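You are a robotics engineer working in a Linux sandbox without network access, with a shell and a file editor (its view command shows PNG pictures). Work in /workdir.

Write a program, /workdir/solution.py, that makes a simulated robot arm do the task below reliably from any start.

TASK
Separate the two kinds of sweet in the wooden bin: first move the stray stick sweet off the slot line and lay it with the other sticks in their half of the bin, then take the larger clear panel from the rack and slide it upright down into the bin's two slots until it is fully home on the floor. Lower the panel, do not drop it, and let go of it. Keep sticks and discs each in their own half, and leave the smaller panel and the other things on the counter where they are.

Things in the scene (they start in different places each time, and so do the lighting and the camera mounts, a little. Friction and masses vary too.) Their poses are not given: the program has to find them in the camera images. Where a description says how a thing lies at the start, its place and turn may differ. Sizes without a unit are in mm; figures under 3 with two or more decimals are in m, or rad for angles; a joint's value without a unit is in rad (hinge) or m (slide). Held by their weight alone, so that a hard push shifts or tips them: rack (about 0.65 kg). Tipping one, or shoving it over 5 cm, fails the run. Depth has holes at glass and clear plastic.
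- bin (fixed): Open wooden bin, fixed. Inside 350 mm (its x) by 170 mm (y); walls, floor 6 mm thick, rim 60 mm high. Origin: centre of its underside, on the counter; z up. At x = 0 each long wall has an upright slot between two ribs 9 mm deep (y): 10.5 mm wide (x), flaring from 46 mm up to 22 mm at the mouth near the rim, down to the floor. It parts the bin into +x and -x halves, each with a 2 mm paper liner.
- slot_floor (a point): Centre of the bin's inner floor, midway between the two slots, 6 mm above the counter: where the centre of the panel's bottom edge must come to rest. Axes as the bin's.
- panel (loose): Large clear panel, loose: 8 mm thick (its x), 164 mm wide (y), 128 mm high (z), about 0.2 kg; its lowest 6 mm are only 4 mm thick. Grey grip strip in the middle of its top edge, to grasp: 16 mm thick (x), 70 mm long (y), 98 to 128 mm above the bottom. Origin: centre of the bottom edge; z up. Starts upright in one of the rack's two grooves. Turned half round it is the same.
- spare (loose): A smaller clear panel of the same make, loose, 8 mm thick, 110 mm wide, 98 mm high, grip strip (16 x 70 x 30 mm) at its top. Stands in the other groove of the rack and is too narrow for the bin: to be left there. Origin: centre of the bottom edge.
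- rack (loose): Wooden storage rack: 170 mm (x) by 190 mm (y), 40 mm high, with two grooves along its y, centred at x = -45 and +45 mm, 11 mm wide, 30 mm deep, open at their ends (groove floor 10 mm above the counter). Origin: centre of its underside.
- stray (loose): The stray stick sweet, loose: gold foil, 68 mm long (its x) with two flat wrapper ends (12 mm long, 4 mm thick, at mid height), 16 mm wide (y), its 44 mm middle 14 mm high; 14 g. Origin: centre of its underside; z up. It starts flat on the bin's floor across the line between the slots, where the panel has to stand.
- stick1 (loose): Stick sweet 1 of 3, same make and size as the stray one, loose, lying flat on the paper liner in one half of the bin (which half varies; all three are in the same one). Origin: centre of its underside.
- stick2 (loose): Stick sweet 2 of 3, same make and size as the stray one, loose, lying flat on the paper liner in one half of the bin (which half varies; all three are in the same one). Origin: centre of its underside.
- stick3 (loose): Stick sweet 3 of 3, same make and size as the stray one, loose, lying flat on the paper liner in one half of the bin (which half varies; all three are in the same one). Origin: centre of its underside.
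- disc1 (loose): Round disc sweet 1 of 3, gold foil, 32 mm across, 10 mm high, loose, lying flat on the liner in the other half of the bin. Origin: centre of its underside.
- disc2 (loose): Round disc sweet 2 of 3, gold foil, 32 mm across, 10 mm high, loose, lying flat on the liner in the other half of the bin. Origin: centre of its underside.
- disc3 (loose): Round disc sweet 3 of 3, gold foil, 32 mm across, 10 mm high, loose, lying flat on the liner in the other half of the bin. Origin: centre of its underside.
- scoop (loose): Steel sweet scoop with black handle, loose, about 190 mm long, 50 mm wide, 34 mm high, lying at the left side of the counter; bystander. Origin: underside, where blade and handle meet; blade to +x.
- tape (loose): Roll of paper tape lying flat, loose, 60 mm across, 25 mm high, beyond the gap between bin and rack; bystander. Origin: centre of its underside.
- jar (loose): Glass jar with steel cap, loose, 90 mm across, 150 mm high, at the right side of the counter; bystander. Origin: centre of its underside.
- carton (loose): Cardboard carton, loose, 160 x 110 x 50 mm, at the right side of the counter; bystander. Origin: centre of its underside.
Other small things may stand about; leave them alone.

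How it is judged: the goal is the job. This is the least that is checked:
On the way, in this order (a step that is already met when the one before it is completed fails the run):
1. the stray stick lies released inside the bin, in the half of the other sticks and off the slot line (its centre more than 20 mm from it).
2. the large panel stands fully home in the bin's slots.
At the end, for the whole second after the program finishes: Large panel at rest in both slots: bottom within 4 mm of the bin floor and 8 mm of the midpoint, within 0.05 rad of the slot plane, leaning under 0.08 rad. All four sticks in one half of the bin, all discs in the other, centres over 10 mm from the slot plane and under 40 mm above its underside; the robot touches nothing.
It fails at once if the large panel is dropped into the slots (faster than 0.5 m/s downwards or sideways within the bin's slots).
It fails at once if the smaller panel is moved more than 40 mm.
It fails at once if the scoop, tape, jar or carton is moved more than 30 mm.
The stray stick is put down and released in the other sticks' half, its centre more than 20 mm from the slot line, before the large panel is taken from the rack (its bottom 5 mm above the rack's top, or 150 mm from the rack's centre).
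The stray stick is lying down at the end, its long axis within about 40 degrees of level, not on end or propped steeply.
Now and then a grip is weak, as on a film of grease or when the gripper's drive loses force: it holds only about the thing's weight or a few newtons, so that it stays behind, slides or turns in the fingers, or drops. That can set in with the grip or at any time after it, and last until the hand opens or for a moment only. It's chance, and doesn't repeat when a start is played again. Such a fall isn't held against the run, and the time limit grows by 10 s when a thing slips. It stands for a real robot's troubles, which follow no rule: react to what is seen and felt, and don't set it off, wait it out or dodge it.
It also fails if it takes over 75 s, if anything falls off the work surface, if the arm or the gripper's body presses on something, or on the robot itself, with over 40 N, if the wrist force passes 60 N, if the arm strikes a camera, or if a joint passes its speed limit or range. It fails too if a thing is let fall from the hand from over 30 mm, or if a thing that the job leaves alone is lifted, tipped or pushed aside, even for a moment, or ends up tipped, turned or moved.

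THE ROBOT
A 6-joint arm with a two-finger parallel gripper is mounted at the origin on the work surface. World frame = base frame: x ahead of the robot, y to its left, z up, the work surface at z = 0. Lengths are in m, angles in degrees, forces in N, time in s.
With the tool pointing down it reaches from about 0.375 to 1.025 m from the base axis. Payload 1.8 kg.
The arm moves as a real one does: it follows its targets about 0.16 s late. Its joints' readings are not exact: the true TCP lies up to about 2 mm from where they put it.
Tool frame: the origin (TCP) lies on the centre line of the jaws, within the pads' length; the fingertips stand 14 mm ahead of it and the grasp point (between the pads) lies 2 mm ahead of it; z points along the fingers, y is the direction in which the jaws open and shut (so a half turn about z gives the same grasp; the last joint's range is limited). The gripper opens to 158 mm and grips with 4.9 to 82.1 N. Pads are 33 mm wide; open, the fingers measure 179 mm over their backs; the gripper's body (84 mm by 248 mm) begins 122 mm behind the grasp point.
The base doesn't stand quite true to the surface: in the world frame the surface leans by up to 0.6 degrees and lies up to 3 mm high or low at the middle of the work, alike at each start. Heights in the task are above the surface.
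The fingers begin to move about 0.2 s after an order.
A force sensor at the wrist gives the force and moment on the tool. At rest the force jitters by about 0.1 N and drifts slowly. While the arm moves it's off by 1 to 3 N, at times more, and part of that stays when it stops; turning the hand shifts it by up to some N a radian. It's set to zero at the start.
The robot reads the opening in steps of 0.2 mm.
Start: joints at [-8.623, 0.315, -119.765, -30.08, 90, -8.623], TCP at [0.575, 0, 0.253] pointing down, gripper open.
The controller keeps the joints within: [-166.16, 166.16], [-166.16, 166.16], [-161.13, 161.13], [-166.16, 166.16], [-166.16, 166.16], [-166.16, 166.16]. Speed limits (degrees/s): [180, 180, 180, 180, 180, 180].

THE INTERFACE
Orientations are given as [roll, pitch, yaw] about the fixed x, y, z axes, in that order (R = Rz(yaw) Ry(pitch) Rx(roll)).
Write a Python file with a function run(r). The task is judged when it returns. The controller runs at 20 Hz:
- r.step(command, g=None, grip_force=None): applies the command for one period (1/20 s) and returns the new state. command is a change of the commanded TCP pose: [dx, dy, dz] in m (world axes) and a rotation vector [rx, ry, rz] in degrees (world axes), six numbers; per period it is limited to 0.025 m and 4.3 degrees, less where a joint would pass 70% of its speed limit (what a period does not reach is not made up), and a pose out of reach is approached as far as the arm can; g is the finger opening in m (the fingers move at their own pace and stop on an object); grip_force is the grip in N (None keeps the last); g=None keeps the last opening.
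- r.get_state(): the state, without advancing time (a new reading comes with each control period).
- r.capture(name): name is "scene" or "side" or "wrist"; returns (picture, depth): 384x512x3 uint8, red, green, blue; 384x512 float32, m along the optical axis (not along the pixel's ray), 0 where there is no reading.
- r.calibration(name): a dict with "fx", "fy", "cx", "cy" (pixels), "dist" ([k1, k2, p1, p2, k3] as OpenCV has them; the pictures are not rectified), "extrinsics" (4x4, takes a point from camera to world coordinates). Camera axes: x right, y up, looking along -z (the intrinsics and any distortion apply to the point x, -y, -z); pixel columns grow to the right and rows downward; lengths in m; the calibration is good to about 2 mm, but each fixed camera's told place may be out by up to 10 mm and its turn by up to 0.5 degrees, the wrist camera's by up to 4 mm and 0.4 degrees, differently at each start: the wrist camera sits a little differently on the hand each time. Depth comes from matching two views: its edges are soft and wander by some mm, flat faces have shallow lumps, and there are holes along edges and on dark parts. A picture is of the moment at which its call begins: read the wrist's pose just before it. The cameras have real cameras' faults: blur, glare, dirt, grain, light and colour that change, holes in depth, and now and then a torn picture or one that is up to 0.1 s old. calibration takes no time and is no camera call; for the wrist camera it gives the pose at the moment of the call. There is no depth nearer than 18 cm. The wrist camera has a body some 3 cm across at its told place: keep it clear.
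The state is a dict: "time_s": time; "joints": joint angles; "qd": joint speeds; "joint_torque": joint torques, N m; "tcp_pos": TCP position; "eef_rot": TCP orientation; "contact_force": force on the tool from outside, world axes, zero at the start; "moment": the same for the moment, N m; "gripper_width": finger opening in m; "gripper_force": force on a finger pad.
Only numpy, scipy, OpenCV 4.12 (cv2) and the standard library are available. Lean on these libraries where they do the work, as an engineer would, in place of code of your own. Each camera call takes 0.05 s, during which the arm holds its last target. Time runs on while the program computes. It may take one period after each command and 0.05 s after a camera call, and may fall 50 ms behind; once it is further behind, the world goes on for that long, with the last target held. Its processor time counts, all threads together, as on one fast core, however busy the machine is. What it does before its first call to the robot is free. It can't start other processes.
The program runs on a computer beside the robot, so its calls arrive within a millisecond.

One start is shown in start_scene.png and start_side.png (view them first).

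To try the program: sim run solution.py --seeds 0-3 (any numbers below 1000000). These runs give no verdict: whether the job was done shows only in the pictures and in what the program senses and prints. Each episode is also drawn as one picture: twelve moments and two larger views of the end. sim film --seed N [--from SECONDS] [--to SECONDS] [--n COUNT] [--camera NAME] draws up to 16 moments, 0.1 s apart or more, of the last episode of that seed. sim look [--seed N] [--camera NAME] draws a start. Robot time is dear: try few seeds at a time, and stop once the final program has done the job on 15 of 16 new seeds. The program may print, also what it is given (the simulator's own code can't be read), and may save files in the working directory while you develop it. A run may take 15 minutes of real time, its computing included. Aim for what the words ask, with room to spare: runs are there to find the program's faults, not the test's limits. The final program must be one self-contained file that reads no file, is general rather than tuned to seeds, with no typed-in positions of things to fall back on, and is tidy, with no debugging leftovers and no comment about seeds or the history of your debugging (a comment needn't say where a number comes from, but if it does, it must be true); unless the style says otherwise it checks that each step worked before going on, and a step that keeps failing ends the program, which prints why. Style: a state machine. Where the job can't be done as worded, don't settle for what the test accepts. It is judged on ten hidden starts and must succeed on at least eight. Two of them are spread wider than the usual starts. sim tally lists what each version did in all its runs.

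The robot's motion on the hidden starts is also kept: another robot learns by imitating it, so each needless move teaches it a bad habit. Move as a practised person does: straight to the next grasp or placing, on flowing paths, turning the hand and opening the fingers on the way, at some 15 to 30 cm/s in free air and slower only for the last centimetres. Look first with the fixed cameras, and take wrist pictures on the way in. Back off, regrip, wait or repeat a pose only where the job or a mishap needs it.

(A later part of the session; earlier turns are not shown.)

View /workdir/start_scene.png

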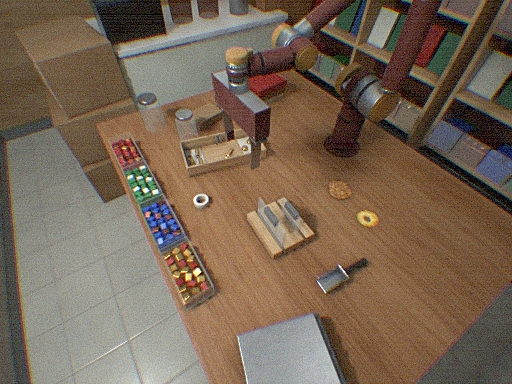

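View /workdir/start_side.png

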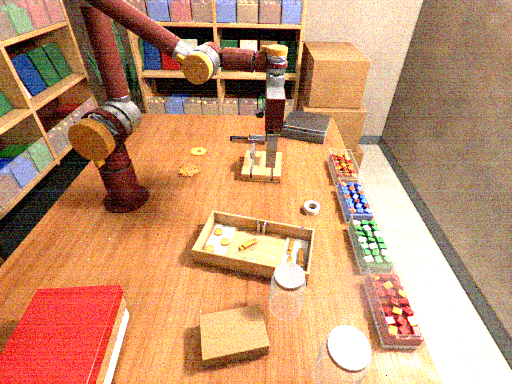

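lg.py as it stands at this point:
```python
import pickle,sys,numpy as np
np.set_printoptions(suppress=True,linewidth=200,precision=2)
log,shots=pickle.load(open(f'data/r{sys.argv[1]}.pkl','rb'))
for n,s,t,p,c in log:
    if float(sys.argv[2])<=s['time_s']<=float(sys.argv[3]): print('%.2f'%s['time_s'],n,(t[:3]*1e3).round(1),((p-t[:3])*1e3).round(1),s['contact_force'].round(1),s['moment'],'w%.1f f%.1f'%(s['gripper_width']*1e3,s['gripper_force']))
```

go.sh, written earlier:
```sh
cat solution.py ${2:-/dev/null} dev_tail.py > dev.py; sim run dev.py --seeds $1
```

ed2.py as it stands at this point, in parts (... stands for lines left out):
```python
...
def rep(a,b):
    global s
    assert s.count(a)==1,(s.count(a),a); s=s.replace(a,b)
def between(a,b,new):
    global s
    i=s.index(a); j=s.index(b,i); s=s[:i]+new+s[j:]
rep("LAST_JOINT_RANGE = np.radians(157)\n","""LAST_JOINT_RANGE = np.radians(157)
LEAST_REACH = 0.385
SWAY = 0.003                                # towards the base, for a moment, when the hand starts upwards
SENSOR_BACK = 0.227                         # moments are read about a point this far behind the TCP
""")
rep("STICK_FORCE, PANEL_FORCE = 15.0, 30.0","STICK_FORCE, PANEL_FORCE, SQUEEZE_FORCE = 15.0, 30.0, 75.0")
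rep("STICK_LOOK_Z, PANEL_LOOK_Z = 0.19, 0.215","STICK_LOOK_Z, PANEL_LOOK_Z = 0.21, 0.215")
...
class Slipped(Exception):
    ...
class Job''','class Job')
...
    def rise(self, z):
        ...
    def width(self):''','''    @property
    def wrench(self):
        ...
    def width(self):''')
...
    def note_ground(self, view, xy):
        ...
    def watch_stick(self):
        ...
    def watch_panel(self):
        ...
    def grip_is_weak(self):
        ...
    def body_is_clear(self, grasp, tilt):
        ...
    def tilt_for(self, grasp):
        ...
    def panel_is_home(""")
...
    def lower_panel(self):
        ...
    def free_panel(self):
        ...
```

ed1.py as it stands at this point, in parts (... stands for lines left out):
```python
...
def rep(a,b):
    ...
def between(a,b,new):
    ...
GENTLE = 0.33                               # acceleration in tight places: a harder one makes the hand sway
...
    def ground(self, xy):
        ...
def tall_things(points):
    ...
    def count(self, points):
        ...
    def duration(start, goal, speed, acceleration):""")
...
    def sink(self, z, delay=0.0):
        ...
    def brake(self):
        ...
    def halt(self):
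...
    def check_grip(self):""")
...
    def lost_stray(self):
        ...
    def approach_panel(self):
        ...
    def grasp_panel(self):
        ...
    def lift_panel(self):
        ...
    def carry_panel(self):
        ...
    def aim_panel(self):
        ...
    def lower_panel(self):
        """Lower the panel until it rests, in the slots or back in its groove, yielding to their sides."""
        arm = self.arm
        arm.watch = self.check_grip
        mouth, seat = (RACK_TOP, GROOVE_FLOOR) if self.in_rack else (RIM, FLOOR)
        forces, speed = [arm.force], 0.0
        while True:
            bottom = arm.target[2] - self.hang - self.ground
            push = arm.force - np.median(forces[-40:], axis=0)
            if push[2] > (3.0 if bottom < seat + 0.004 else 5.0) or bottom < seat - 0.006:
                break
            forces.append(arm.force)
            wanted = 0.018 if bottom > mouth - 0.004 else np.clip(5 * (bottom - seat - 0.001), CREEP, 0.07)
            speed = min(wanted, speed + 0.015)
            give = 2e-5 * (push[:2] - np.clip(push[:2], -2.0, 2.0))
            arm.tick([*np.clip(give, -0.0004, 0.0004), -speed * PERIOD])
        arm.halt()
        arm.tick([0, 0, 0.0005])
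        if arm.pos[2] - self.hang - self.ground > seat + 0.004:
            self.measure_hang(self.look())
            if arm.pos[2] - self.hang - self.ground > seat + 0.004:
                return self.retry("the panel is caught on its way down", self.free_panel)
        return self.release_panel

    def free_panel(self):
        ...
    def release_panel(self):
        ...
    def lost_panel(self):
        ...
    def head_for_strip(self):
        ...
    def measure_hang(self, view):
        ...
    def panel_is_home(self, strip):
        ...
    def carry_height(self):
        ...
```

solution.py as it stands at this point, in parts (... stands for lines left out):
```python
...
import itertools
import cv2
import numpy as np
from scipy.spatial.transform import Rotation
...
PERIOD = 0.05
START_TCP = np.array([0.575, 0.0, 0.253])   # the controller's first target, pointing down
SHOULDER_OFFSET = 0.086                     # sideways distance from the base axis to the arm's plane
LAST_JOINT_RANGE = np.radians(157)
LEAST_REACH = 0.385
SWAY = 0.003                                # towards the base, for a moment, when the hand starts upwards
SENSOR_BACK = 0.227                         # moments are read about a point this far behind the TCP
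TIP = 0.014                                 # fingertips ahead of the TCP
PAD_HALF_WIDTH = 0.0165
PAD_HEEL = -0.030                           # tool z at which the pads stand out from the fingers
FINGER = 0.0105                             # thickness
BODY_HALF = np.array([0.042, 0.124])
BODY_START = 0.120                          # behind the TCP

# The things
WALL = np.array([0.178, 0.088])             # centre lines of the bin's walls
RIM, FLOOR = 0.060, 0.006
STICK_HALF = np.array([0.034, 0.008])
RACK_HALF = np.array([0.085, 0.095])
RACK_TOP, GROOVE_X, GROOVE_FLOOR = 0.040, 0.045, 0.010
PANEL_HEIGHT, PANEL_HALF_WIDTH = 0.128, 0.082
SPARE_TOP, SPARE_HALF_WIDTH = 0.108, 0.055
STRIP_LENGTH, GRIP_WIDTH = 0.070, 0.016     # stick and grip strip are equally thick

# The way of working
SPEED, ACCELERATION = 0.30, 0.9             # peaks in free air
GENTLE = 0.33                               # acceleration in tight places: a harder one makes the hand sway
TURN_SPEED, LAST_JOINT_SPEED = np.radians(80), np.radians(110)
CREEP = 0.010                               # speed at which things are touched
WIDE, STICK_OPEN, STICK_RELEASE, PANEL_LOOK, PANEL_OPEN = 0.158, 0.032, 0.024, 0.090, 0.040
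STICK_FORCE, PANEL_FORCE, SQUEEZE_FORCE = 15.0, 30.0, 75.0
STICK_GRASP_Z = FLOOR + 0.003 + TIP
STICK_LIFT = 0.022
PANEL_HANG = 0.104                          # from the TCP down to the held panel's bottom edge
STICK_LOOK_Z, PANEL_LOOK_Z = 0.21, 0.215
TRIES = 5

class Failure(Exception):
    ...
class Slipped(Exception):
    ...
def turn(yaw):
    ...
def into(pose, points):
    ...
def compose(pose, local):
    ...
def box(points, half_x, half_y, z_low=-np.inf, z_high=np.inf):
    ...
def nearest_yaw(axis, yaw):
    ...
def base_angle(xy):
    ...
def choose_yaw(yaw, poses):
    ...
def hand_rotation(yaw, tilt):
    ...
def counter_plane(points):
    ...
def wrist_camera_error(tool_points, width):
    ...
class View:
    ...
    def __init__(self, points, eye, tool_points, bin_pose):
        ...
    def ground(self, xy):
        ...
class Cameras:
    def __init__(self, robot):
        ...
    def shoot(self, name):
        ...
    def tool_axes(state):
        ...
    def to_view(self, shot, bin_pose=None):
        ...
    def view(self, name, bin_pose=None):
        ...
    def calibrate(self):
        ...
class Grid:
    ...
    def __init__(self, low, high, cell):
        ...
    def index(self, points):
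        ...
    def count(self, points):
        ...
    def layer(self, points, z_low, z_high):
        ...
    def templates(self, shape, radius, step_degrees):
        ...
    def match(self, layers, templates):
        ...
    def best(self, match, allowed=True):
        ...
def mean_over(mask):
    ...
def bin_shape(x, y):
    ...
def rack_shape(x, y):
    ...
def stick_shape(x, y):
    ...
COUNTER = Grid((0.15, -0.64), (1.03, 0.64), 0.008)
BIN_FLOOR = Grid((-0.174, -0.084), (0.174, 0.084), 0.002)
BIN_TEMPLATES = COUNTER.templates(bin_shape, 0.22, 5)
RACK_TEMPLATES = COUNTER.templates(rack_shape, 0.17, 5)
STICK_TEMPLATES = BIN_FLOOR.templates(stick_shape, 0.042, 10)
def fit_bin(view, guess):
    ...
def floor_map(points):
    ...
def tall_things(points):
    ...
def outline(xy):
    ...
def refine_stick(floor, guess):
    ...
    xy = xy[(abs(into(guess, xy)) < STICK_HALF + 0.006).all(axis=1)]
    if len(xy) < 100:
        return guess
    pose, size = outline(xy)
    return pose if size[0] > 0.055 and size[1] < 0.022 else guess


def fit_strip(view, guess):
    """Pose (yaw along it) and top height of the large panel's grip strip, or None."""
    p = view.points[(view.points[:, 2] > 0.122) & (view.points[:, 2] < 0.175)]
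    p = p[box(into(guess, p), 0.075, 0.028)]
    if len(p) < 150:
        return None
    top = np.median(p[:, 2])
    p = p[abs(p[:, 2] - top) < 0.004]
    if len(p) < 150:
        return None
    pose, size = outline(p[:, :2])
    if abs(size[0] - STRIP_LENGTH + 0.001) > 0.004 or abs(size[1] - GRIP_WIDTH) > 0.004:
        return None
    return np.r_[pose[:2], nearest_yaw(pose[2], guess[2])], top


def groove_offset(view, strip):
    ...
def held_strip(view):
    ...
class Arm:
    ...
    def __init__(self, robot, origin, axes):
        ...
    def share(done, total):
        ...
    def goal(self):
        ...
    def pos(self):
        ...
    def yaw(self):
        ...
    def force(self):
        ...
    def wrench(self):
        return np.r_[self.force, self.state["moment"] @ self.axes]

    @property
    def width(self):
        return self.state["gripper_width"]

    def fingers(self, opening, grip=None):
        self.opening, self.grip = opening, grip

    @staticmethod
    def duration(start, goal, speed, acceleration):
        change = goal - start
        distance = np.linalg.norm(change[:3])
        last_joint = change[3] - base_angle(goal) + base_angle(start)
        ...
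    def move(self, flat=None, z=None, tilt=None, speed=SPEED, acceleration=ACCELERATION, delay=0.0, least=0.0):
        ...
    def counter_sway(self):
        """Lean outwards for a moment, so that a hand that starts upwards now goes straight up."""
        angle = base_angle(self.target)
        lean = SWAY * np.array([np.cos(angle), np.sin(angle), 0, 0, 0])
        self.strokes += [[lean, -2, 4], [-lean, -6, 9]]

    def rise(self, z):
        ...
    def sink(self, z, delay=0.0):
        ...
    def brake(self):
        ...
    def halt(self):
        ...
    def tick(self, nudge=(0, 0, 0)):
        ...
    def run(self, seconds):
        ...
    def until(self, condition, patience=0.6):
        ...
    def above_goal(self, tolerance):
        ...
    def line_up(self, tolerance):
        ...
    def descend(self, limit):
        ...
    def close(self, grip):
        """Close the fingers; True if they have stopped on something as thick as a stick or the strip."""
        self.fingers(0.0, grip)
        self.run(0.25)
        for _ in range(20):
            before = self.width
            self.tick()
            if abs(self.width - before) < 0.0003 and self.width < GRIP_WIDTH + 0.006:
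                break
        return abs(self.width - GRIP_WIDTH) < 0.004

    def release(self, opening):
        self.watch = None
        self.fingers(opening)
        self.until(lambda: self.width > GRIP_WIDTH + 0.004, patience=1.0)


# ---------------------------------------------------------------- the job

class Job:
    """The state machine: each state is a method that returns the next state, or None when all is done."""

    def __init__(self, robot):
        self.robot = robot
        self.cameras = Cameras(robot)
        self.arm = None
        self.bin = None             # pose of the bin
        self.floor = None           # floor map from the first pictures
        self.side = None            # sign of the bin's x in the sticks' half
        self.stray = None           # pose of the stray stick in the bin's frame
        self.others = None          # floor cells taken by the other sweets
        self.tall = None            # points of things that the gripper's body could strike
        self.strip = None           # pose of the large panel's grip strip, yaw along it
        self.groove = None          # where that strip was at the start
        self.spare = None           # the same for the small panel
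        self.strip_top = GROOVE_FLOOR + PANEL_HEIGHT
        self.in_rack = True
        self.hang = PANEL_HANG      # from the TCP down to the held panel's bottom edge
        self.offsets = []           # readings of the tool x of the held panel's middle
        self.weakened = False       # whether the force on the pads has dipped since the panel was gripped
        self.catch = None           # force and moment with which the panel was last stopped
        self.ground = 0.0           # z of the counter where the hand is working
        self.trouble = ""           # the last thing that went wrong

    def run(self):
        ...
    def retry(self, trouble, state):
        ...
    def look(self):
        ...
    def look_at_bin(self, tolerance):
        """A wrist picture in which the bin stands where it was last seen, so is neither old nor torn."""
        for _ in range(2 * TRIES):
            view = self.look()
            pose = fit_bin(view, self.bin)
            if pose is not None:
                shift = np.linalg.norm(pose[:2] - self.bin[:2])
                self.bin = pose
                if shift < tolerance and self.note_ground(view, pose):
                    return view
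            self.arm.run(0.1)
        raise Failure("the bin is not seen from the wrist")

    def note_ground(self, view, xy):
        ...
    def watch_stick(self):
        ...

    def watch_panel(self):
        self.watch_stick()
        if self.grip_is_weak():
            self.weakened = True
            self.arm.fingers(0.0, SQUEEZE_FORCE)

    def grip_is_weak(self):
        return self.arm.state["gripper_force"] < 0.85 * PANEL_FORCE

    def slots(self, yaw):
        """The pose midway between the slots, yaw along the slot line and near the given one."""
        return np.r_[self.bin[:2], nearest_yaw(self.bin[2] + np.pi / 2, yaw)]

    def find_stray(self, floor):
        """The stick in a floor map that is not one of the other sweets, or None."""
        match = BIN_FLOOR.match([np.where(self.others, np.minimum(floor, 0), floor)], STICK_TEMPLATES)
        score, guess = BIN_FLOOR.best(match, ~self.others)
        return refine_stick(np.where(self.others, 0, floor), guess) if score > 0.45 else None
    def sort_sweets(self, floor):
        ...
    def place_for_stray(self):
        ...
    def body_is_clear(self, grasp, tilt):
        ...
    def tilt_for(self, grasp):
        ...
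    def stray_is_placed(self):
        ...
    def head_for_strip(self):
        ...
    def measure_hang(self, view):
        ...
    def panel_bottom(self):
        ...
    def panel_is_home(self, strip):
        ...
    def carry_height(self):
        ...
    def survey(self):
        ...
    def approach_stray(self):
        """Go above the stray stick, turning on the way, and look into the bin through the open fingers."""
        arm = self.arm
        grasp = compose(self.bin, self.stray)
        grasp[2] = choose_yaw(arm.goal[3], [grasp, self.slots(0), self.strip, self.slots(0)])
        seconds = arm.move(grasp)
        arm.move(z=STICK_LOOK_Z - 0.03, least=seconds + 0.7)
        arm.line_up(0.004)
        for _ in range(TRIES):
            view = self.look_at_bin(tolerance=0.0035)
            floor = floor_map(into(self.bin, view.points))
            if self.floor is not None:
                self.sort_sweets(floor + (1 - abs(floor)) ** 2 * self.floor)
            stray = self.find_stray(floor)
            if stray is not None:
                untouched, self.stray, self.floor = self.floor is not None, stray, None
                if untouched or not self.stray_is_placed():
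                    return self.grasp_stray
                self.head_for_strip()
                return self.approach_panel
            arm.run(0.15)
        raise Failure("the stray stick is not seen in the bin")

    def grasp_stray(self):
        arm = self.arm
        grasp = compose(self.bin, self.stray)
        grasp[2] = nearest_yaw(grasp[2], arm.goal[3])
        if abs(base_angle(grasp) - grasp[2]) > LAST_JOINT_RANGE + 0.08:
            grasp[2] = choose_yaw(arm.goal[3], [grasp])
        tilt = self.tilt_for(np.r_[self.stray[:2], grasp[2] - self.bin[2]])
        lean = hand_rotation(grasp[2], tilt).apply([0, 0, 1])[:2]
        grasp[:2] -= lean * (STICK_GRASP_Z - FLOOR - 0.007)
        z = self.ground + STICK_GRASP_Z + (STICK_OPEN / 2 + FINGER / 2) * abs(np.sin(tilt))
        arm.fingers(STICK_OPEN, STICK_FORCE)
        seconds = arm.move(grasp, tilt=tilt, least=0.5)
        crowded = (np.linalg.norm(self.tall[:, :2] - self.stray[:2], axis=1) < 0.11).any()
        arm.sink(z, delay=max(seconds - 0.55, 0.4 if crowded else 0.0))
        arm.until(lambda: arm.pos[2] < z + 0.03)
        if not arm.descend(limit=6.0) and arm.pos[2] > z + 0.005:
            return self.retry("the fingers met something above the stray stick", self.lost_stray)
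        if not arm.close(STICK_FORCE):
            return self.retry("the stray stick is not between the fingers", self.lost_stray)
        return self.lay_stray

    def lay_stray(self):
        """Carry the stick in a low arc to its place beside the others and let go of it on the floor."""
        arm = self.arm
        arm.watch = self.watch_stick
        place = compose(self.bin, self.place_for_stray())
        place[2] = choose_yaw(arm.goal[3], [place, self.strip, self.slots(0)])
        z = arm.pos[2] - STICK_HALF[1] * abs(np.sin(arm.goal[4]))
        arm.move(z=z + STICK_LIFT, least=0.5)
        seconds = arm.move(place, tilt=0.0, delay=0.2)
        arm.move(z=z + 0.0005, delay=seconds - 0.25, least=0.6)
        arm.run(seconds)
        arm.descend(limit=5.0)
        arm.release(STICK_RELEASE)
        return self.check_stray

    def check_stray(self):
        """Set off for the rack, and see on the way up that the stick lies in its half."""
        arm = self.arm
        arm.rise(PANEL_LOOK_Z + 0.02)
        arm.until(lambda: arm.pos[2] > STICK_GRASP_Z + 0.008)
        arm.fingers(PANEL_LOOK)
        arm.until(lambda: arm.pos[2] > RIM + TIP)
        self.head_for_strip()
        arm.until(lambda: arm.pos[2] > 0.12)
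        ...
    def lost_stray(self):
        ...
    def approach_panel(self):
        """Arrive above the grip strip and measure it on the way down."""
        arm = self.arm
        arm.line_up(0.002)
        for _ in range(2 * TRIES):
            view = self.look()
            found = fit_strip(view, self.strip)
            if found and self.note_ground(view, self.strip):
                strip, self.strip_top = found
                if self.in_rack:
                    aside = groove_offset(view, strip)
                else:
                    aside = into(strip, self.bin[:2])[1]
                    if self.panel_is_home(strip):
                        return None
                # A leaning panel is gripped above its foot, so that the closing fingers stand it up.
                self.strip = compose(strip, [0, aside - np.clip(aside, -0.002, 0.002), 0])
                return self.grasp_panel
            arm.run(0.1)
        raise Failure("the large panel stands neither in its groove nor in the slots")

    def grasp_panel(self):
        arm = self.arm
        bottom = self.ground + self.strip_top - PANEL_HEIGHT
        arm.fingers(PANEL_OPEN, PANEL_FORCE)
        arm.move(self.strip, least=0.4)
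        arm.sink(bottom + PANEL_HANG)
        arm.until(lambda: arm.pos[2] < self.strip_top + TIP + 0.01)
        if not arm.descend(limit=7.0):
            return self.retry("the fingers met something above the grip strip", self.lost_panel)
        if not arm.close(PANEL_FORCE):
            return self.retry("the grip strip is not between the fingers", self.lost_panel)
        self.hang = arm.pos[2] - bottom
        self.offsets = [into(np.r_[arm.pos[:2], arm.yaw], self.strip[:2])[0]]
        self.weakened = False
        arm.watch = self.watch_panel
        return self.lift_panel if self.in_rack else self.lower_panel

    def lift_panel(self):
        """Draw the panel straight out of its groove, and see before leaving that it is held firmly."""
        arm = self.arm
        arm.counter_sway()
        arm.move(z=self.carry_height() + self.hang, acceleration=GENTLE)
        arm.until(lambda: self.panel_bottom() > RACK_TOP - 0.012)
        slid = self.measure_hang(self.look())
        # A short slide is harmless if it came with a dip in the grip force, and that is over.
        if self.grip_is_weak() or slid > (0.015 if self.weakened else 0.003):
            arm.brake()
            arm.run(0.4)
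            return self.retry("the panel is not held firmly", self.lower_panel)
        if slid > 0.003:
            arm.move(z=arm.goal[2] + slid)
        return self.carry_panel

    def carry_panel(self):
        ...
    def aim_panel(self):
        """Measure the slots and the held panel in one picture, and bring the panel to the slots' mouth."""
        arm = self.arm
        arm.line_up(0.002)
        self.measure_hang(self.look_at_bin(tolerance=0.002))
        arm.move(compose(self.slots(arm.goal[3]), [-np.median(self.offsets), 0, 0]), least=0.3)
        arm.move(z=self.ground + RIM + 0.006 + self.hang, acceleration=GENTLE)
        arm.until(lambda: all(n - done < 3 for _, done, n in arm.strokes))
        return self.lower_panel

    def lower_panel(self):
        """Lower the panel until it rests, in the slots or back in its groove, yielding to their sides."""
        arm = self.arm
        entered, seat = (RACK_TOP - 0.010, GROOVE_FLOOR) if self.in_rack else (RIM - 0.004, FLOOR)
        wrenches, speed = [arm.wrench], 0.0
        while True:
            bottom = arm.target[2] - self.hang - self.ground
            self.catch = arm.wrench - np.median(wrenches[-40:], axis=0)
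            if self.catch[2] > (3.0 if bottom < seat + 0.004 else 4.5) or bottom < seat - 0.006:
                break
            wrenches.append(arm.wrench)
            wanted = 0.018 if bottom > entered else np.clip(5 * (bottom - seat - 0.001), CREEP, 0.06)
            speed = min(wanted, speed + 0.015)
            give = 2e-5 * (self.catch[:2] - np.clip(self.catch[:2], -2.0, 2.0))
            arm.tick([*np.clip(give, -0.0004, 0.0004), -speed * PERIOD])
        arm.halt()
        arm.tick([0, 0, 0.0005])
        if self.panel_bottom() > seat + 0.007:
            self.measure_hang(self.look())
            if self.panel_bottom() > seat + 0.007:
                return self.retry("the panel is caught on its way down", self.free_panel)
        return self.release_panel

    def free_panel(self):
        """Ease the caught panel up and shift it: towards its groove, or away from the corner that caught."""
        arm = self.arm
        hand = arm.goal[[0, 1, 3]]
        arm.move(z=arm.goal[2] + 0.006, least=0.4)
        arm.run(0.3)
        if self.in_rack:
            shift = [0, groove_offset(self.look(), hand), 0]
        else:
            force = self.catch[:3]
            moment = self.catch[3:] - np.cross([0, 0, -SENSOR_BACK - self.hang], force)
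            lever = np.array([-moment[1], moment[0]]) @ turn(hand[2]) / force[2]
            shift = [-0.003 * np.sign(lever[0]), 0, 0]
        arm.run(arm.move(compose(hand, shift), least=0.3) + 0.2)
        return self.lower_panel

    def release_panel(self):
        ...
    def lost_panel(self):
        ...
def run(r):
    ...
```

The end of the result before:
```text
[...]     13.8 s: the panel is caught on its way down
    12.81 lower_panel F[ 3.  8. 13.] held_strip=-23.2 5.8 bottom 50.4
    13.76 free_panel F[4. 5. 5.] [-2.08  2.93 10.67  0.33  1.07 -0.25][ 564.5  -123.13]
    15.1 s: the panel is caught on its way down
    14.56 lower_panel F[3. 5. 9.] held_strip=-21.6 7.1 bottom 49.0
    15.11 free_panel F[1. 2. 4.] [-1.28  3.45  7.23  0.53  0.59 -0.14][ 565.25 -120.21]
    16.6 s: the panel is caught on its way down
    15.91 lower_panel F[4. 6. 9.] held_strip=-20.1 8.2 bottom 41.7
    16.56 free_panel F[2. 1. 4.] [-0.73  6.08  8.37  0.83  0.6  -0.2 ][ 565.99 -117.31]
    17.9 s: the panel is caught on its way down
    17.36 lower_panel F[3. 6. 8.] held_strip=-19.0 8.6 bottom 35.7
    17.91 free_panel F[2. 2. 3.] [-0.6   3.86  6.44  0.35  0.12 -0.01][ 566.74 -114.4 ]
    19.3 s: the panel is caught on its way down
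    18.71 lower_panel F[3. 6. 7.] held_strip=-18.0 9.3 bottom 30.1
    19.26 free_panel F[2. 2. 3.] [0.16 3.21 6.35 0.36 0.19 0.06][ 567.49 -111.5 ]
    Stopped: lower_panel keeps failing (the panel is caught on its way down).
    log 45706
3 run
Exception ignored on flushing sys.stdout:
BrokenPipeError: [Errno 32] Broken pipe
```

```bash
cd /workdir; python3 lg.py 72041 20.7 23; python3 lg.py 34368 14.4 15.1;  python3 lg.py 34368 10.1 10.8; python3 lg.py 34368 5.4 6.1
```

```text
20.72 lower_panel [ 465.8 -355.3  166.5] [ 0.1 -0.1  3.2] [ 0.4  0.3 -1.9] [-0.   -0.01  0.02] w15.9 f30.0
20.77 lower_panel [ 465.8 -355.3  165.6] [ 0.3 -0.3  3. ] [ 0.2  0.7 -2.4] [0.   0.03 0.01] w15.9 f30.0
20.82 lower_panel [ 465.8 -355.3  164.7] [ 0.4 -0.4  3. ] [ 0.1  0.  -1.9] [0.03 0.02 0.02] w15.9 f30.0
20.87 lower_panel [ 465.8 -355.3  163.8] [ 0.4 -0.5  3. ] [ 0.6  0.3 -2.4] [ 0.   -0.01 -0.01] w15.9 f30.0
20.92 lower_panel [ 465.8 -355.3  162.9] [ 0.3 -0.4  2.9] [ 0.9 -0.3 -2.2] [0.01 0.02 0.01] w15.9 f30.0
20.97 lower_panel [ 465.8 -355.3  162. ] [ 0.2 -0.4  2.8] [ 0.7 -0.3 -2.1] [0.02 0.01 0.03] w15.9 f30.0
21.02 lower_panel [ 465.8 -355.3  161.1] [ 0.2 -0.3  2.7] [ 0.3 -0.1 -2.2] [0.03 0.   0.01] w15.9 f30.0
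21.07 lower_panel [ 465.8 -355.3  160.2] [ 0.2 -0.2  2.6] [-0.   0.2 -2.3] [ 0.02  0.01 -0.  ] w15.9 f30.0
21.12 lower_panel [ 465.8 -355.3  159.3] [ 0.2 -0.1  2.5] [ 0.2  0.2 -2.2] [0.01 0.03 0.02] w15.9 f30.0
21.17 lower_panel [ 465.8 -355.3  157.6] [ 0.2 -0.1  3.2] [-0.1  0.9 -1.9] [0.02 0.02 0.01] w15.9 f30.0
21.22 lower_panel [ 465.8 -355.3  155.2] [ 0.1 -0.2  4.6] [-0.5  0.6 -1.7] [0.   0.02 0.  ] w15.9 f30.0
21.27 lower_panel [ 465.8 -355.3  152.2] [ 0.3 -0.3  6.4] [ 0.3  0.4 -1.6] [ 0.01 -0.    0.01] w15.9 f30.0
21.32 lower_panel [ 465.8 -355.3  149.2] [ 0.6 -0.4  7.9] [-4.1  3.3  8.7] [ 0.93  0.81 -0.02] w15.9 f30.0
21.37 lower_panel [ 465.8 -355.3  157.7] [ 2.2 -0.4 -0.9] [-4.3  8.4 13.8] [ 2.06  1.67 -0.4 ] w15.9 f30.1
21.47 free_panel [ 465.8 -355.3  157.9] [ 2.9  0.5 -2.2] [-2.7  8.3  9.6] [ 1.89  0.88 -0.21] w15.9 f29.9
21.52 free_panel [ 465.8 -355.3  158.6] [ 3.2  0.5 -2.9] [-2.2  8.6 11.8] [ 2.23  1.02 -0.3 ] w15.9 f30.0
21.57 free_panel [ 465.8 -355.3  159.6] [ 2.8  0.5 -3.8] [-1.7  7.3  8.2] [ 1.54  0.67 -0.17] w15.9 f29.9
21.62 free_panel [ 465.8 -355.3  160.7] [ 2.4  0.4 -4.8] [0.1 5.2 6.7] [ 1.12  0.2  -0.06] w15.9 f29.9
21.67 free_panel [ 465.8 -355.3  161.8] [ 1.9  0.5 -5.7] [1.8 2.4 2.9] [ 0.25 -0.38  0.11] w15.9 f29.8
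21.72 free_panel [ 465.8 -355.3  162.7] [ 1.   0.6 -6.6] [2.  0.8 1.9] [-0.09 -0.39  0.09] w15.9 f29.8
21.77 free_panel [ 465.8 -355.1  163.4] [-0.5  0.7 -7.2] [ 0.7 -0.7  0.2] [-0.31 -0.01  0.06] w15.9 f29.9
21.82 free_panel [ 465.8 -354.6  163.7] [-1.3  0.9 -7. ] [-0.1  0.3 -1.6] [-0.07  0.05  0.01] w15.9 f29.9
21.87 free_panel [ 465.9 -353.9  163.7] [-1.5  1.  -6.2] [-0.3  1.8 -2.3] [ 0.12 -0.03  0.02] w15.9 f29.9
21.92 free_panel [ 466.  -353.1  163.7] [-1.6  0.  -5. ] [ 0.2  0.9 -2.2] [0.06 0.04 0.  ] w15.9 f29.9
21.97 free_panel [ 466.  -352.6  163.7] [-1.5 -1.3 -3.5] [-0.4 -0.7 -2. ] [-0.07  0.05  0.01] w15.9 f29.9
22.02 free_panel [ 466.  -352.4  163.7] [-1.2 -1.7 -2.3] [ 0.  -0.  -2.3] [ 0.01 -0.03  0.01] w15.9 f29.9
22.07 free_panel [ 466.  -352.4  163.7] [-1.2 -1.5 -1.7] [ 0.1  0.1 -2.2] [ 0.02 -0.01  0.02] w15.9 f29.9
22.12 free_panel [ 466.  -352.4  163.7] [-1.5 -1.5 -1.5] [ 0.2  0.2 -2.4] [-0.    0.02  0.01] w15.9 f29.9
22.17 free_panel [ 466.  -352.4  163.7] [-1.5 -1.6 -1.2] [ 0.2  0.2 -1.9] [-0.02  0.03  0.01] w15.9 f29.9
22.22 free_panel [ 466.  -352.4  163.7] [-1.4 -1.6 -1. ] [ 0.6  0.2 -1.6] [ 0.02 -0.    0.01] w15.9 f29.9
22.27 lower_panel [ 466.  -352.4  162.9] [-1.5 -1.6 -0.1] [ 0.1  0.2 -2. ] [ 0.02  0.03 -0.  ] w15.9 f29.9
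22.32 lower_panel [ 466.  -352.4  162. ] [-1.5 -1.6  0.7] [ 0.3  0.3 -2. ] [0.03 0.03 0.01] w15.9 f29.9
22.37 lower_panel [ 466.  -352.4  161.1] [-1.5 -1.6  1.6] [ 0.   0.2 -2.2] [ 0.02  0.01 -0.01] w15.9 f29.9
22.42 lower_panel [ 466.  -352.4  160.2] [-1.5 -1.5  2.5] [-0.4 -0.  -2.2] [-0.01  0.06 -0.01] w15.9 f29.9
22.47 lower_panel [ 466.  -352.4  159.3] [-1.2 -1.2  3.5] [-0.2 -0.3 -2.1] [ 0.04 -0.    0.01] w15.9 f29.9
22.52 lower_panel [ 466.  -352.4  157.7] [-0.9 -0.9  5.1] [-0.3  0.1 -2.4] [0.07 0.07 0.01] w15.9 f29.9
22.57 lower_panel [ 466.  -352.4  155.3] [-0.1 -1.2  7.5] [-0.5  0.2 -2.4] [ 0.08  0.09 -0.01] w15.9 f29.9
22.62 lower_panel [ 466.  -352.4  152.3] [ 1.1 -2.  10.2] [ 0.4  0.8 -2.1] [0.04 0.02 0.01] w15.9 f29.9
22.67 lower_panel [ 466.  -352.4  149.3] [ 2.  -2.7 12. ] [-0.9  1.4  1.9] [ 0.1   0.15 -0.02] w15.9 f29.9
22.72 lower_panel [ 466.  -352.4  146.3] [ 2.8 -3.4 13.6] [-1.1  2.2  7.6] [ 0.06  0.36 -0.06] w15.9 f30.0
22.77 lower_panel [ 466.  -352.4  160.3] [ 3.8 -3.3 -2.8] [0.7 2.7 8.4] [ 0.18 -0.05  0.01] w15.9 f30.0
22.87 free_panel [ 466.  -352.4  160.6] [ 1.6 -1.6 -5.9] [ 1.1 -0.6 -1.4] [-0.16  0.09  0.  ] w15.9 f30.0
22.92 free_panel [ 466.  -352.4  161.3] [ 0.4 -0.8 -6.1] [ 1.8 -0.5 -0.3] [-0.1  -0.05  0.02] w15.9 f30.0
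22.97 free_panel [ 466.  -352.4  162.2] [-1.   1.  -7.3] [-0.5  0.8 -0.9] [-0.06  0.09  0.01] w15.9 f30.0
14.43 lower_panel [554.9 180.7 164.3] [0.1 0.4 2.3] [-0.  -0.2 -1.7] [-0.01  0.04 -0.01] w15.9 f30.0
14.48 lower_panel [554.9 180.7 163.4] [0.2 0.2 2.4] [ 0.5 -0.4 -1.6] [ 0.    0.03 -0.01] w15.9 f30.0
14.53 lower_panel [554.9 180.7 162.5] [0.2 0.1 2.4] [ 0.3 -0.4 -2.3] [-0.02  0.02  0.01] w15.9 f30.0
14.58 lower_panel [554.9 180.7 161.6] [0.2 0.1 2.4] [ 0.1 -0.3 -2. ] [-0.01  0.04  0.01] w15.9 f30.0
14.63 lower_panel [554.9 180.7 160.7] [0.2 0.  2.3] [ 0.7 -0.4 -2. ] [-0.02  0.04  0.  ] w15.9 f30.0
14.68 lower_panel [554.9 180.7 159.8] [0.1 0.  2.3] [-0.2 -0.2 -1.6] [0.01 0.03 0.  ] w15.9 f30.0
14.73 lower_panel [554.9 180.7 158.1] [ 0.1 -0.   3. ] [-0.2  0.1 -1.8] [-0.02  0.04  0.01] w15.9 f30.0
14.78 lower_panel [554.9 180.7 155.7] [0.2 0.  4.5] [-0.1 -0.4 -1.9] [-0.01  0.07 -0.01] w15.9 f30.0
14.83 lower_panel [554.9 180.7 152.7] [0.4 0.1 6.4] [ 0.3 -0.3 -1.6] [ 0.02  0.04 -0.  ] w15.9 f30.0
14.88 lower_panel [554.9 180.7 149.7] [0.7 0.2 7.8] [-0.5  0.1  2.5] [ 0.01  0.33 -0.02] w15.9 f30.0
14.93 lower_panel [554.9 180.7 158. ] [ 1.9  0.7 -1.3] [-2.3  1.   6.2] [-0.18  0.68 -0.19] w15.9 f30.0
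15.03 free_panel [554.9 180.7 158.2] [ 2.   1.2 -2.3] [-0.1  0.2  2.1] [0.12 0.05 0.01] w15.9 f30.0
15.08 free_panel [554.9 180.7 158.9] [ 2.1  0.9 -3.2] [0.6 1.5 4.9] [ 0.1   0.17 -0.04] w15.9 f30.0
10.13 grasp_panel [ 492.5 -269.6  113. ] [ 0.2 -0.2 -0.1] [ 0.  -0.3  0.9] [0.02 0.08 0.03] w15.9 f30.0
10.18 lift_panel [ 492.5 -269.6  113.4] [ 0.2 -0.2 -0.5] [-0.2 -0.2  1. ] [0.06 0.11 0.03] w15.9 f30.0
10.23 lift_panel [ 492.5 -269.6  114.5] [ 0.2 -0.2 -1.6] [-0.  -0.3  1. ] [0.05 0.13 0.02] w15.9 f30.0
10.28 lift_panel [ 492.8 -269.9  116.3] [-0.1  0.1 -3.5] [ 0.  -0.3  0.9] [0.03 0.11 0.01] w15.9 f30.0
10.33 lift_panel [ 493.7 -270.5  118.8] [-0.9  0.7 -5.9] [ 0.  -0.3  1. ] [0.04 0.11 0.01] w15.9 f30.0
10.38 lift_panel [ 494.5 -271.2  121.8] [-1.8  1.4 -8.9] [ 0.5 -1.1  0.7] [-0.1  -0.07  0.02] w15.9 f30.0
10.43 lift_panel [ 494.9 -271.4  125.3] [ -3.2   2.3 -12.4] [ 0.4 -1.  -1.8] [-0.21 -0.18 -0.02] w15.9 f29.9
10.48 lift_panel [ 494.8 -271.4  129.2] [ -3.9   3.1 -15.4] [ 0.8 -0.6 -4.4] [-0.11 -0.28  0.08] w15.9 f30.0
10.53 lift_panel [ 494.6 -271.2  133.5] [ -3.5   2.9 -16.9] [ 0.4  0.1 -3.4] [ 0.11 -0.01  0.  ] w15.9 f30.0
10.58 lift_panel [ 494.2 -271.   138.1] [ -2.6   1.6 -17.1] [ 0.3 -0.4 -2.5] [-0.06  0.1   0.01] w15.9 f30.0
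10.63 lift_panel [ 493.9 -270.7  143. ] [ -1.2   0.7 -16.8] [ 0.3 -0.4 -2.5] [-0.07 -0.01  0.01] w15.9 f30.0
10.68 lift_panel [ 493.5 -270.4  148. ] [ -0.4   0.2 -16.5] [-0.8  0.5 -2.7] [0.13 0.27 0.02] w15.9 f30.0
10.78 carry_panel [ 493.1 -270.1  153.2] [  0.2  -0.5 -11.4] [-0.2  0.4 -1. ] [-0.01  0.11  0.  ] w15.9 f30.0
5.43 lay_stray [628.9 154.2  29.7] [ 1.4  0.6 -1.1] [1.4 0.1 1.2] [-0.   -0.07  0.02] w20.6 f0.0
5.48 check_stray [628.9 154.2  30. ] [-0.2 -0.  -2.8] [-1.1 -1.  -1.5] [-0.13  0.19  0.  ] w22.9 f0.0
5.53 check_stray [628.9 154.2  31. ] [ 1.   0.4 -2.7] [0.7 0.4 0.1] [0.05 0.03 0.  ] w23.6 f0.0
5.58 check_stray [629.4 154.3  32.4] [ 1.6  0.4 -3. ] [1.2 0.3 2. ] [ 0.02 -0.11  0.01] w23.8 f0.0
5.63 check_stray [630.4 154.4  34.2] [-1.  -0.1 -5.8] [ 0.5 -0.5 -0.6] [-0.01  0.02 -0.01] w24.0 f0.0
5.68 check_stray [631.4 154.5  36.3] [-3.9 -0.5 -8.6] [-1.3 -0.5 -2.1] [-0.03  0.14 -0.01] w24.0 f0.0
5.73 check_stray [631.9 154.5  38.5] [-4.2 -0.4 -9.5] [-0.3 -0.  -1.3] [-0.01  0.11 -0.02] w24.0 f0.0
5.78 check_stray [631.8 154.5  41.9] [ -2.6  -0.2 -10.1] [-0.1 -0.1 -0.9] [ 0.01 -0.01 -0.01] w24.0 f0.0
5.83 check_stray [631.5 154.5  47.1] [ -0.8  -0.1 -12.1] [ 0.1  0.5 -1. ] [-0.02 -0.02 -0.  ] w24.0 f0.0
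5.88 check_stray [631.1 154.5  53.8] [  0.1  -0.1 -15.7] [ 0.6 -0.3 -0.7] [-0.01 -0.04 -0.01] w24.0 f0.0
5.93 check_stray [630.6 154.4  61.9] [  0.  -0. -20.] [ 0.1 -0.8 -0.2] [0.   0.03 0.01] w24.0 f0.0
5.98 check_stray [630.1 154.3  70.9] [ -0.1  -0.1 -23.8] [ 1.1  0.5 -0.7] [-0.    0.05  0.01] w24.0 f0.0
6.03 check_stray [629.7 154.3  80.6] [  0.1  -0.1 -26.6] [ 0.4  0.4 -0.6] [-0.02  0.06 -0.01] w30.4 f0.0
6.08 check_stray [629.3 154.3  90.7] [  0.6  -0.1 -28.4] [-0.5  0.1  0.8] [0.01 0.04 0.01] w42.6 f0.0
```

```bash
cd /workdir; cat > ed3.py <<'E'
exec(open('ed2.py').read().split('rep("LAST_JOINT')[0])
rep("STICK_FORCE, PANEL_FORCE, SQUEEZE_FORCE = 15.0, 30.0, 75.0","STICK_FORCE, PANEL_FORCE = 15.0, 70.0       # firm, so that a caught corner does not turn the panel")
rep("""        if self.grip_is_weak():
            self.weakened = True
            self.arm.fingers(0.0, SQUEEZE_FORCE)
""","""        self.weakened |= self.grip_is_weak()
""")
rep("[[lean, -2, 4], [-lean, -6, 9]]","[[lean, -1, 4], [-lean, -6, 8]]")
rep("PANEL_HEIGHT, PANEL_HALF_WIDTH = 0.128, 0.082\n","PANEL_HEIGHT, PANEL_HALF_WIDTH = 0.128, 0.082\nPANEL_FOOT = 0.006                          # height of its thin lower edge\n")
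rep("""        entered, seat = (RACK_TOP - 0.010, GROOVE_FLOOR) if self.in_rack else (RIM - 0.004, FLOOR)
""","""        mouth, seat = (RACK_TOP, GROOVE_FLOOR) if self.in_rack else (RIM, FLOOR)
""")
rep("""            wanted = 0.018 if bottom > entered else np.clip(5 * (bottom - seat - 0.001), CREEP, 0.06)
""","""            entering = self.panel_bottom() > mouth - PANEL_FOOT - 0.002
            wanted = 0.016 if entering else np.clip(5 * (bottom - seat - 0.001), CREEP, 0.06)
""")
rep("arm.move(z=self.ground + RIM + 0.006 + self.hang,","arm.move(z=self.ground + RIM + self.hang,")
rep("""        z = arm.pos[2] - STICK_HALF[1] * abs(np.sin(arm.goal[4]))
""","""        z = arm.pos[2]
""")
rep("arm.move(z=z + 0.0005, delay","arm.move(z=z + 0.001, delay")
rep("""        arm.move(z=arm.goal[2] + 0.006, least=0.4)
        arm.run(0.3)
""","""        arm.counter_sway()
        arm.move(z=arm.goal[2] + 0.007, least=0.4)
        arm.run(0.3)
""")
open('solution.py','w').write(s)
E
python3 ed3.py; sed -i 's/else 28)/else 66)/' dev_tail.py; sh go.sh 16-18 inj1.py | grep -v "printed\|drawn\|survey\|approach_\|carry_" | cut -c1-220
```

```text
seed 16: ran (29.51 s, 0.21 s of it while the program computed)
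  peaks (forces smoothed over 0.04 s; joint_speed as a share of its limit): {'wrist_N': 10.52, 'joint_speed': 0.57}
     2.46 grasp_stray F[4. 2. 2.] tilt -14 w 16.1 place (72.0 -20.0 90.0d)
     4.21 lay_stray F[1. 2. 1.] DIP 15 15 7 1 0 0 0 0
    4.6 s: lost the grip in lay_stray
     4.61 lost_stray F[3. 2. 3.] 
     6.61 grasp_stray F[2. 2. 3.] tilt -14 w 16.3 place (72.0 -20.0 90.0d)
     8.31 lay_stray F[1. 1. 1.] DIP 15 15 7 1 1 1 0 0
    8.7 s: lost the grip in lay_stray
     8.71 lost_stray F[3. 3. 2.] 
    10.71 grasp_stray F[3. 4. 4.] tilt -14 w 16.5 place (72.0 -25.0 90.0d)
    12.36 lay_stray F[2. 3. 9.] 
    14.21 check_stray F[1. 2. 3.] fit_bin=(466.5 -349.9 -5.3d) stray=(72.0 -26.0 89.4d) side 1
    17.71 grasp_panel F[3. 1. 2.] hang 102.8 off 0.1 w 15.6
    19.06 lift_panel F[2. 1. 5.] held_strip=-25.0 -5.0
    20.11 aim_panel F[3. 3. 5.] fit_bin=(466.3 -350.2 -5.2d) held_strip=-25.0 -5.0 gnd -0.0
    24.0 s: the panel is caught on its way down
    23.31 lower_panel F[1. 1. 8.] held_strip=-25.2 -5.4 bottom 52.6
    24.01 free_panel F[2. 1. 7.] [-0.77  0.97  6.    0.59  0.39  0.12][ 466.47 -348.26]
    24.81 lower_panel F[2. 3. 8.] bottom 5.7
    26.81 release_panel F[ 3.  4. 10.] 
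    Done: the sweets are separated and the panel is home.
    log 72041
seed 17: ran (26.07 s, 0.23 s of it while the program computed)
  peaks (forces smoothed over 0.04 s; joint_speed as a share of its limit): {'wrist_N': 11.95, 'joint_speed': 0.5}
     1.68 grasp_stray F[3. 2. 2.] tilt 14 w 16.1 place (76.0 -25.0 90.0d)
     3.38 lay_stray F[1. 2. 1.] DIP 15 15 3 1 1 1 0 0
    3.8 s: lost the grip in lay_stray
     3.77 lost_stray F[3. 1. 2.] 
     5.78 grasp_stray F[1. 2. 3.] tilt 14 w 16.1 place (78.0 -15.0 90.0d)
     7.53 lay_stray F[2. 2. 7.] 
     9.57 check_stray F[2. 3. 2.] fit_bin=(555.7 186.4 -4.9d) stray=(77.1 -15.0 89.7d) side 1
    12.93 grasp_panel F[1. 1. 4.] hang 103.9 off 0.0 w 15.8
    14.32 lift_panel F[2. 2. 3.] held_strip=-23.9 5.0
    15.18 aim_panel F[2. 2. 5.] fit_bin=(555.3 186.1 -4.6d) held_strip=-23.8 5.0 gnd 0.3
    19.2 s: the panel is caught on its way down
    18.38 lower_panel F[ 4.  6. 10.] held_strip=-23.1 7.3 bottom 49.8
    19.23 free_panel F[ 5.  6. 10.] [-1.72 -3.77  5.2  -0.67  0.59  0.11][555.46 188.03]
    20.8 s: the panel is caught on its way down
    20.02 lower_panel F[ 2.  4. 12.] held_strip=-23.0 7.5 bottom 48.9
    20.82 free_panel F[ 3.  3. 10.] [-1.57 -1.5   5.34  0.06  0.45  0.09][555.22 185.04]
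    21.62 lower_panel F[1. 1. 3.] bottom 6.6
    23.48 release_panel F[1. 2. 4.] 
    Done: the sweets are separated and the panel is home.
    log 34368
seed 18: ran (21.05 s, 0.1 s of it while the program computed)
  peaks (forces smoothed over 0.04 s; joint_speed as a share of its limit): {'wrist_N': 8.15, 'joint_speed': 0.38}
     1.35 grasp_stray F[2. 2. 3.] tilt 14 w 15.9 place (-72.0 20.0 90.0d)
     3.05 lay_stray F[2. 2. 5.] 
     4.95 check_stray F[1. 2. 2.] fit_bin=(564.1 -121.4 -14.8d) stray=(-70.0 20.0 90.0d) side -1
     7.95 grasp_panel F[2. 2. 2.] hang 104.0 off -0.1 w 15.8
     9.35 lift_panel F[2. 1. 5.] held_strip=-23.7 5.2
    10.20 aim_panel F[2. 2. 5.] fit_bin=(565.0 -121.1 -14.4d) held_strip=-23.7 5.3 gnd -0.2
    13.8 s: the panel is caught on its way down
    13.05 lower_panel F[2. 3. 7.] held_strip=-23.6 5.2 bottom 52.6
    13.80 free_panel F[3. 3. 7.] [-1.36  1.15  5.05  0.09  0.43 -0.11][ 564.42 -123.2 ]
    15.4 s: the panel is caught on its way down
    14.60 lower_panel F[2. 2. 8.] held_strip=-23.6 5.4 bottom 52.0
    15.45 free_panel F[2. 2. 7.] [-1.35  1.29  6.85  0.01  0.58 -0.13][ 565.17 -120.29]
    16.25 lower_panel F[1. 1. 4.] bottom 4.9
    18.40 release_panel F[2. 2. 5.] 
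    Done: the sweets are separated and the panel is home.
    log 45706
3 run
```

```bash
cd /workdir; cat > ed4.py <<'E'
exec(open('ed2.py').read().split('rep("LAST_JOINT')[0])
rep("""    def grip_is_weak(self):
        return self.arm.state["gripper_force"] < 0.85 * PANEL_FORCE

""","")
rep("self.weakened |= self.grip_is_weak()","self.weakened |= self.arm.grip_is_weak")
rep("if self.grip_is_weak() or slid","if arm.grip_is_weak or slid")
rep("""    def fingers(self, opening, grip=None):
        self.opening, self.grip = opening, grip
""","""    @property
    def grip_is_weak(self):
        return self.state["gripper_force"] < 0.85 * self.grip

    def fingers(self, opening):
        self.opening = opening
""")
rep("        self.fingers(0.0, grip)\n","        self.opening, self.grip = 0.0, grip\n")
rep("arm.fingers(STICK_OPEN, STICK_FORCE)","arm.fingers(STICK_OPEN)")
rep("        arm.fingers(PANEL_OPEN, PANEL_FORCE)\n","")
rep("""                self.strip = compose(strip, [0, aside - np.clip(aside, -0.002, 0.002), 0])
""","""                lean = aside - np.clip(aside, -0.002, 0.002)
                self.strip = compose(strip, [0, lean, 0])
                arm.fingers(PANEL_OPEN + 2 * abs(lean))
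""")
rep("""        self.until(lambda: self.width > GRIP_WIDTH + 0.004, patience=1.0)
""","""        self.until(lambda: self.width > GRIP_WIDTH + 0.004, patience=1.0)

    def regrip(self, z):
        \"\"\"Break off a lift that has only just begun, let go and close again at height z.\"\"\"
        watch, self.strokes = self.watch, []
        self.move(self.anchor[[0, 1, 3]], z=z, least=0.3)
        self.release(GRIP_WIDTH + 0.012)
        self.descend(limit=6.0)
        if not self.close(self.grip):
            raise Slipped
        self.watch = watch
""".replace("regrip(self, z)","regrip(self, pose)").replace("self.move(self.anchor[[0, 1, 3]], z=z,","self.move(pose[[0, 1, 3]], z=pose[2],").replace("at height z","in the given pose"))
between("        return self.lay_stray\n","        arm.move(z=z + 0.001","""        arm.watch = self.watch_stick
        return self.lift_stray

    def lift_stray(self):
        arm = self.arm
        grasp = arm.goal
        arm.move(z=grasp[2] + STICK_LIFT, least=0.5)
        arm.run(0.2)
        if arm.grip_is_weak:
            again = self.retry("the grip on the stray stick is weak", self.lift_stray)
            arm.regrip(grasp)
            return again
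        return self.lay_stray

    def lay_stray(self):
        \"\"\"Carry the stick in a low arc to its place beside the others and let go of it on the floor.\"\"\"
        arm = self.arm
        place = compose(self.bin, self.place_for_stray())
        place[2] = choose_yaw(arm.goal[3], [place, self.strip, self.slots(0)])
        seconds = arm.move(place, tilt=0.0)
""".replace("""            again = self.retry("the grip on the stray stick is weak", self.lift_stray)
            arm.regrip(grasp)
            return again
""","""            arm.regrip(grasp)
            return self.retry("the grip on the stray stick was weak", self.lift_stray)
"""))
rep("arm.move(z=z + 0.001, delay","arm.move(z=arm.goal[2] - STICK_LIFT + 0.001, delay")
rep("""        arm.counter_sway()
        arm.move(z=self.carry_height() + self.hang, acceleration=GENTLE)
""","""        grasp, self.weakened = arm.goal, False
        arm.counter_sway()
        arm.move(z=self.carry_height() + self.hang, acceleration=GENTLE)
        arm.run(0.2)
        if arm.grip_is_weak:
            arm.regrip(grasp)
            return self.retry("the grip on the panel was weak", self.lift_panel)
""")
rep("""        self.weakened = False
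        arm.watch = self.watch_panel""","""        arm.watch = self.watch_panel""")
rep("def fit_strip(view, guess):","def fit_strip(view, guess, tolerance):")
rep("if abs(size[0] - STRIP_LENGTH + 0.001) > 0.004 or abs(size[1] - GRIP_WIDTH) > 0.004:","if abs(size[0] - STRIP_LENGTH) > tolerance or abs(size[1] - GRIP_WIDTH) > 0.004:")
rep("""        for _ in range(2 * TRIES):
            view = self.look()
            found = fit_strip(view, self.strip)
""","""        for tolerance in np.linspace(0.005, 0.02, 2 * TRIES):
            view = self.look()
            found = fit_strip(view, self.strip, tolerance)
""")
rep("""                self.sort_sweets(floor + (1 - abs(floor)) ** 2 * self.floor)
""","""                floor += (1 - abs(floor)) ** 2 * self.floor
                self.sort_sweets(floor)
""")
open('solution.py','w').write(s)
E
python3 ed4.py
cat > inj2.py <<'E'

# injected faults: let go once low in the groove, once low in the slots
_done=set()
_wp=Job.watch_panel
def _w(s):
    b=s.panel_bottom(); key=s.in_rack
    if key not in _done and ((key and b>.016) or (not key and b<.022)):
        _done.add(key); s.arm.watch=None; s.arm.brake(); s.arm.fingers(.024); s.arm.run(.35); raise Slipped
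    _wp(s)
Job.watch_panel=_w
E
sh go.sh 19-20 inj2.py | grep -v "printed\|drawn\|survey\|carry_" | cut -c1-220
```

```text
seed 19: ran (23.62 s, 0.17 s of it while the program computed)
  peaks (forces smoothed over 0.04 s; joint_speed as a share of its limit): {'wrist_N': 6.56, 'joint_speed': 0.41}
     0.32 approach_stray F[3. 3. 4.] fit_bin=(471.7 -291.6 -15.4d) stray=(-3.4 -10.4 167.8d) side -1 gnd -0.1
     2.07 grasp_stray F[2. 2. 2.] tilt 0 w 15.9 place (-70.0 -10.0 90.0d)
     3.77 lift_stray F[0. 0. 1.] 
     3.97 lay_stray F[2. 2. 3.] 
     6.17 check_stray F[2. 1. 2.] fit_bin=(470.4 -292.2 -15.3d) stray=(-68.0 -8.0 89.9d) side -1
     7.22 approach_panel F[2. 2. 2.] fit_strip=(511.5 143.8 -97.5d) 137.8 groove_offset=0.2 gnd -0.2
     9.42 grasp_panel F[1. 1. 2.] hang 103.9 off 0.2 w 15.8
    10.82 lift_panel F[1. 1. 4.] 
    11.7 s: lost the grip in lift_panel
    11.67 lost_panel F[1. 1. 3.] 
    12.32 approach_panel F[2. 2. 2.] fit_strip=(521.9 131.2 -97.3d) 136.9 groove_offset=-13.3 gnd -0.1
    12.97 grasp_panel F[11.  3. 17.] hang 104.0 off 0.3 w 15.8
    14.42 lift_panel F[1. 1. 4.] held_strip=-24.9 -0.4
    15.22 aim_panel F[2. 2. 5.] fit_bin=(471.0 -292.3 -15.3d) held_strip=-24.9 -0.5 gnd -0.1
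    19.3 s: the panel is caught on its way down
    18.17 lower_panel F[ 4.  5. 13.] held_strip=-24.9 -0.6 bottom 37.5
    19.27 free_panel F[5. 4. 4.] [-3.83  5.15 15.95  1.15  1.32 -0.05][ 471.63 -289.81]
    20.07 lower_panel F[2. 1. 4.] bottom 13.1
    21.1 s: lost the grip in lower_panel
    21.12 lost_panel F[1. 2. 2.] 
    22.02 approach_panel F[1. 2. 2.] fit_strip=(470.4 -289.1 -104.8d) 133.9 gnd -0.1
    Done: the sweets are separated and the panel is home.
    log 42904
seed 20: ran (23.1 s, 0.2 s of it while the program computed)
  peaks (forces smoothed over 0.04 s; joint_speed as a share of its limit): {'wrist_N': 3.97, 'joint_speed': 0.46}
     0.35 approach_stray F[2. 2. 3.] fit_bin=(509.0 -271.8 0.9d) stray=(-6.3 0.1 166.0d) side 1 gnd -0.2
     1.90 grasp_stray F[1. 1. 2.] tilt 0 w 15.9 place (76.0 0.0 90.0d)
     3.60 lift_stray F[1. 0. 1.] 
     3.80 lay_stray F[2. 4. 2.] 
     5.90 check_stray F[2. 2. 3.] fit_bin=(510.4 -271.8 0.6d) stray=(75.1 1.0 89.3d) side 1
     6.90 approach_panel F[4. 2. 4.] fit_strip=(425.7 270.4 -70.4d) 137.7 groove_offset=0.1 gnd 0.6
     9.80 grasp_panel F[2. 2. 2.] hang 103.9 off 0.2 w 15.8
    11.20 lift_panel F[2. 1. 3.] 
    12.1 s: lost the grip in lift_panel
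    12.05 lost_panel F[1. 1. 2.] 
    12.70 approach_panel F[1. 1. 2.] fit_strip=(435.2 273.8 -70.1d) 137.0 groove_offset=-11.0 gnd 0.6
    13.35 grasp_panel F[2. 1. 2.] hang 103.9 off -0.6 w 15.8
    14.80 lift_panel F[2. 1. 3.] held_strip=-24.4 -0.6
    15.60 aim_panel F[3. 2. 4.] fit_bin=(510.2 -271.9 0.9d) held_strip=-24.5 -0.6 gnd -0.2
    19.10 lower_panel F[3. 2. 3.] bottom 13.4
    20.8 s: lost the grip in lower_panel
    20.80 lost_panel F[1. 2. 2.] 
    21.70 approach_panel F[0. 1. 1.] fit_strip=(508.9 -273.0 -88.8d) 133.8 gnd -0.3
    Done: the sweets are separated and the panel is home.
    log 31018
2 run
```

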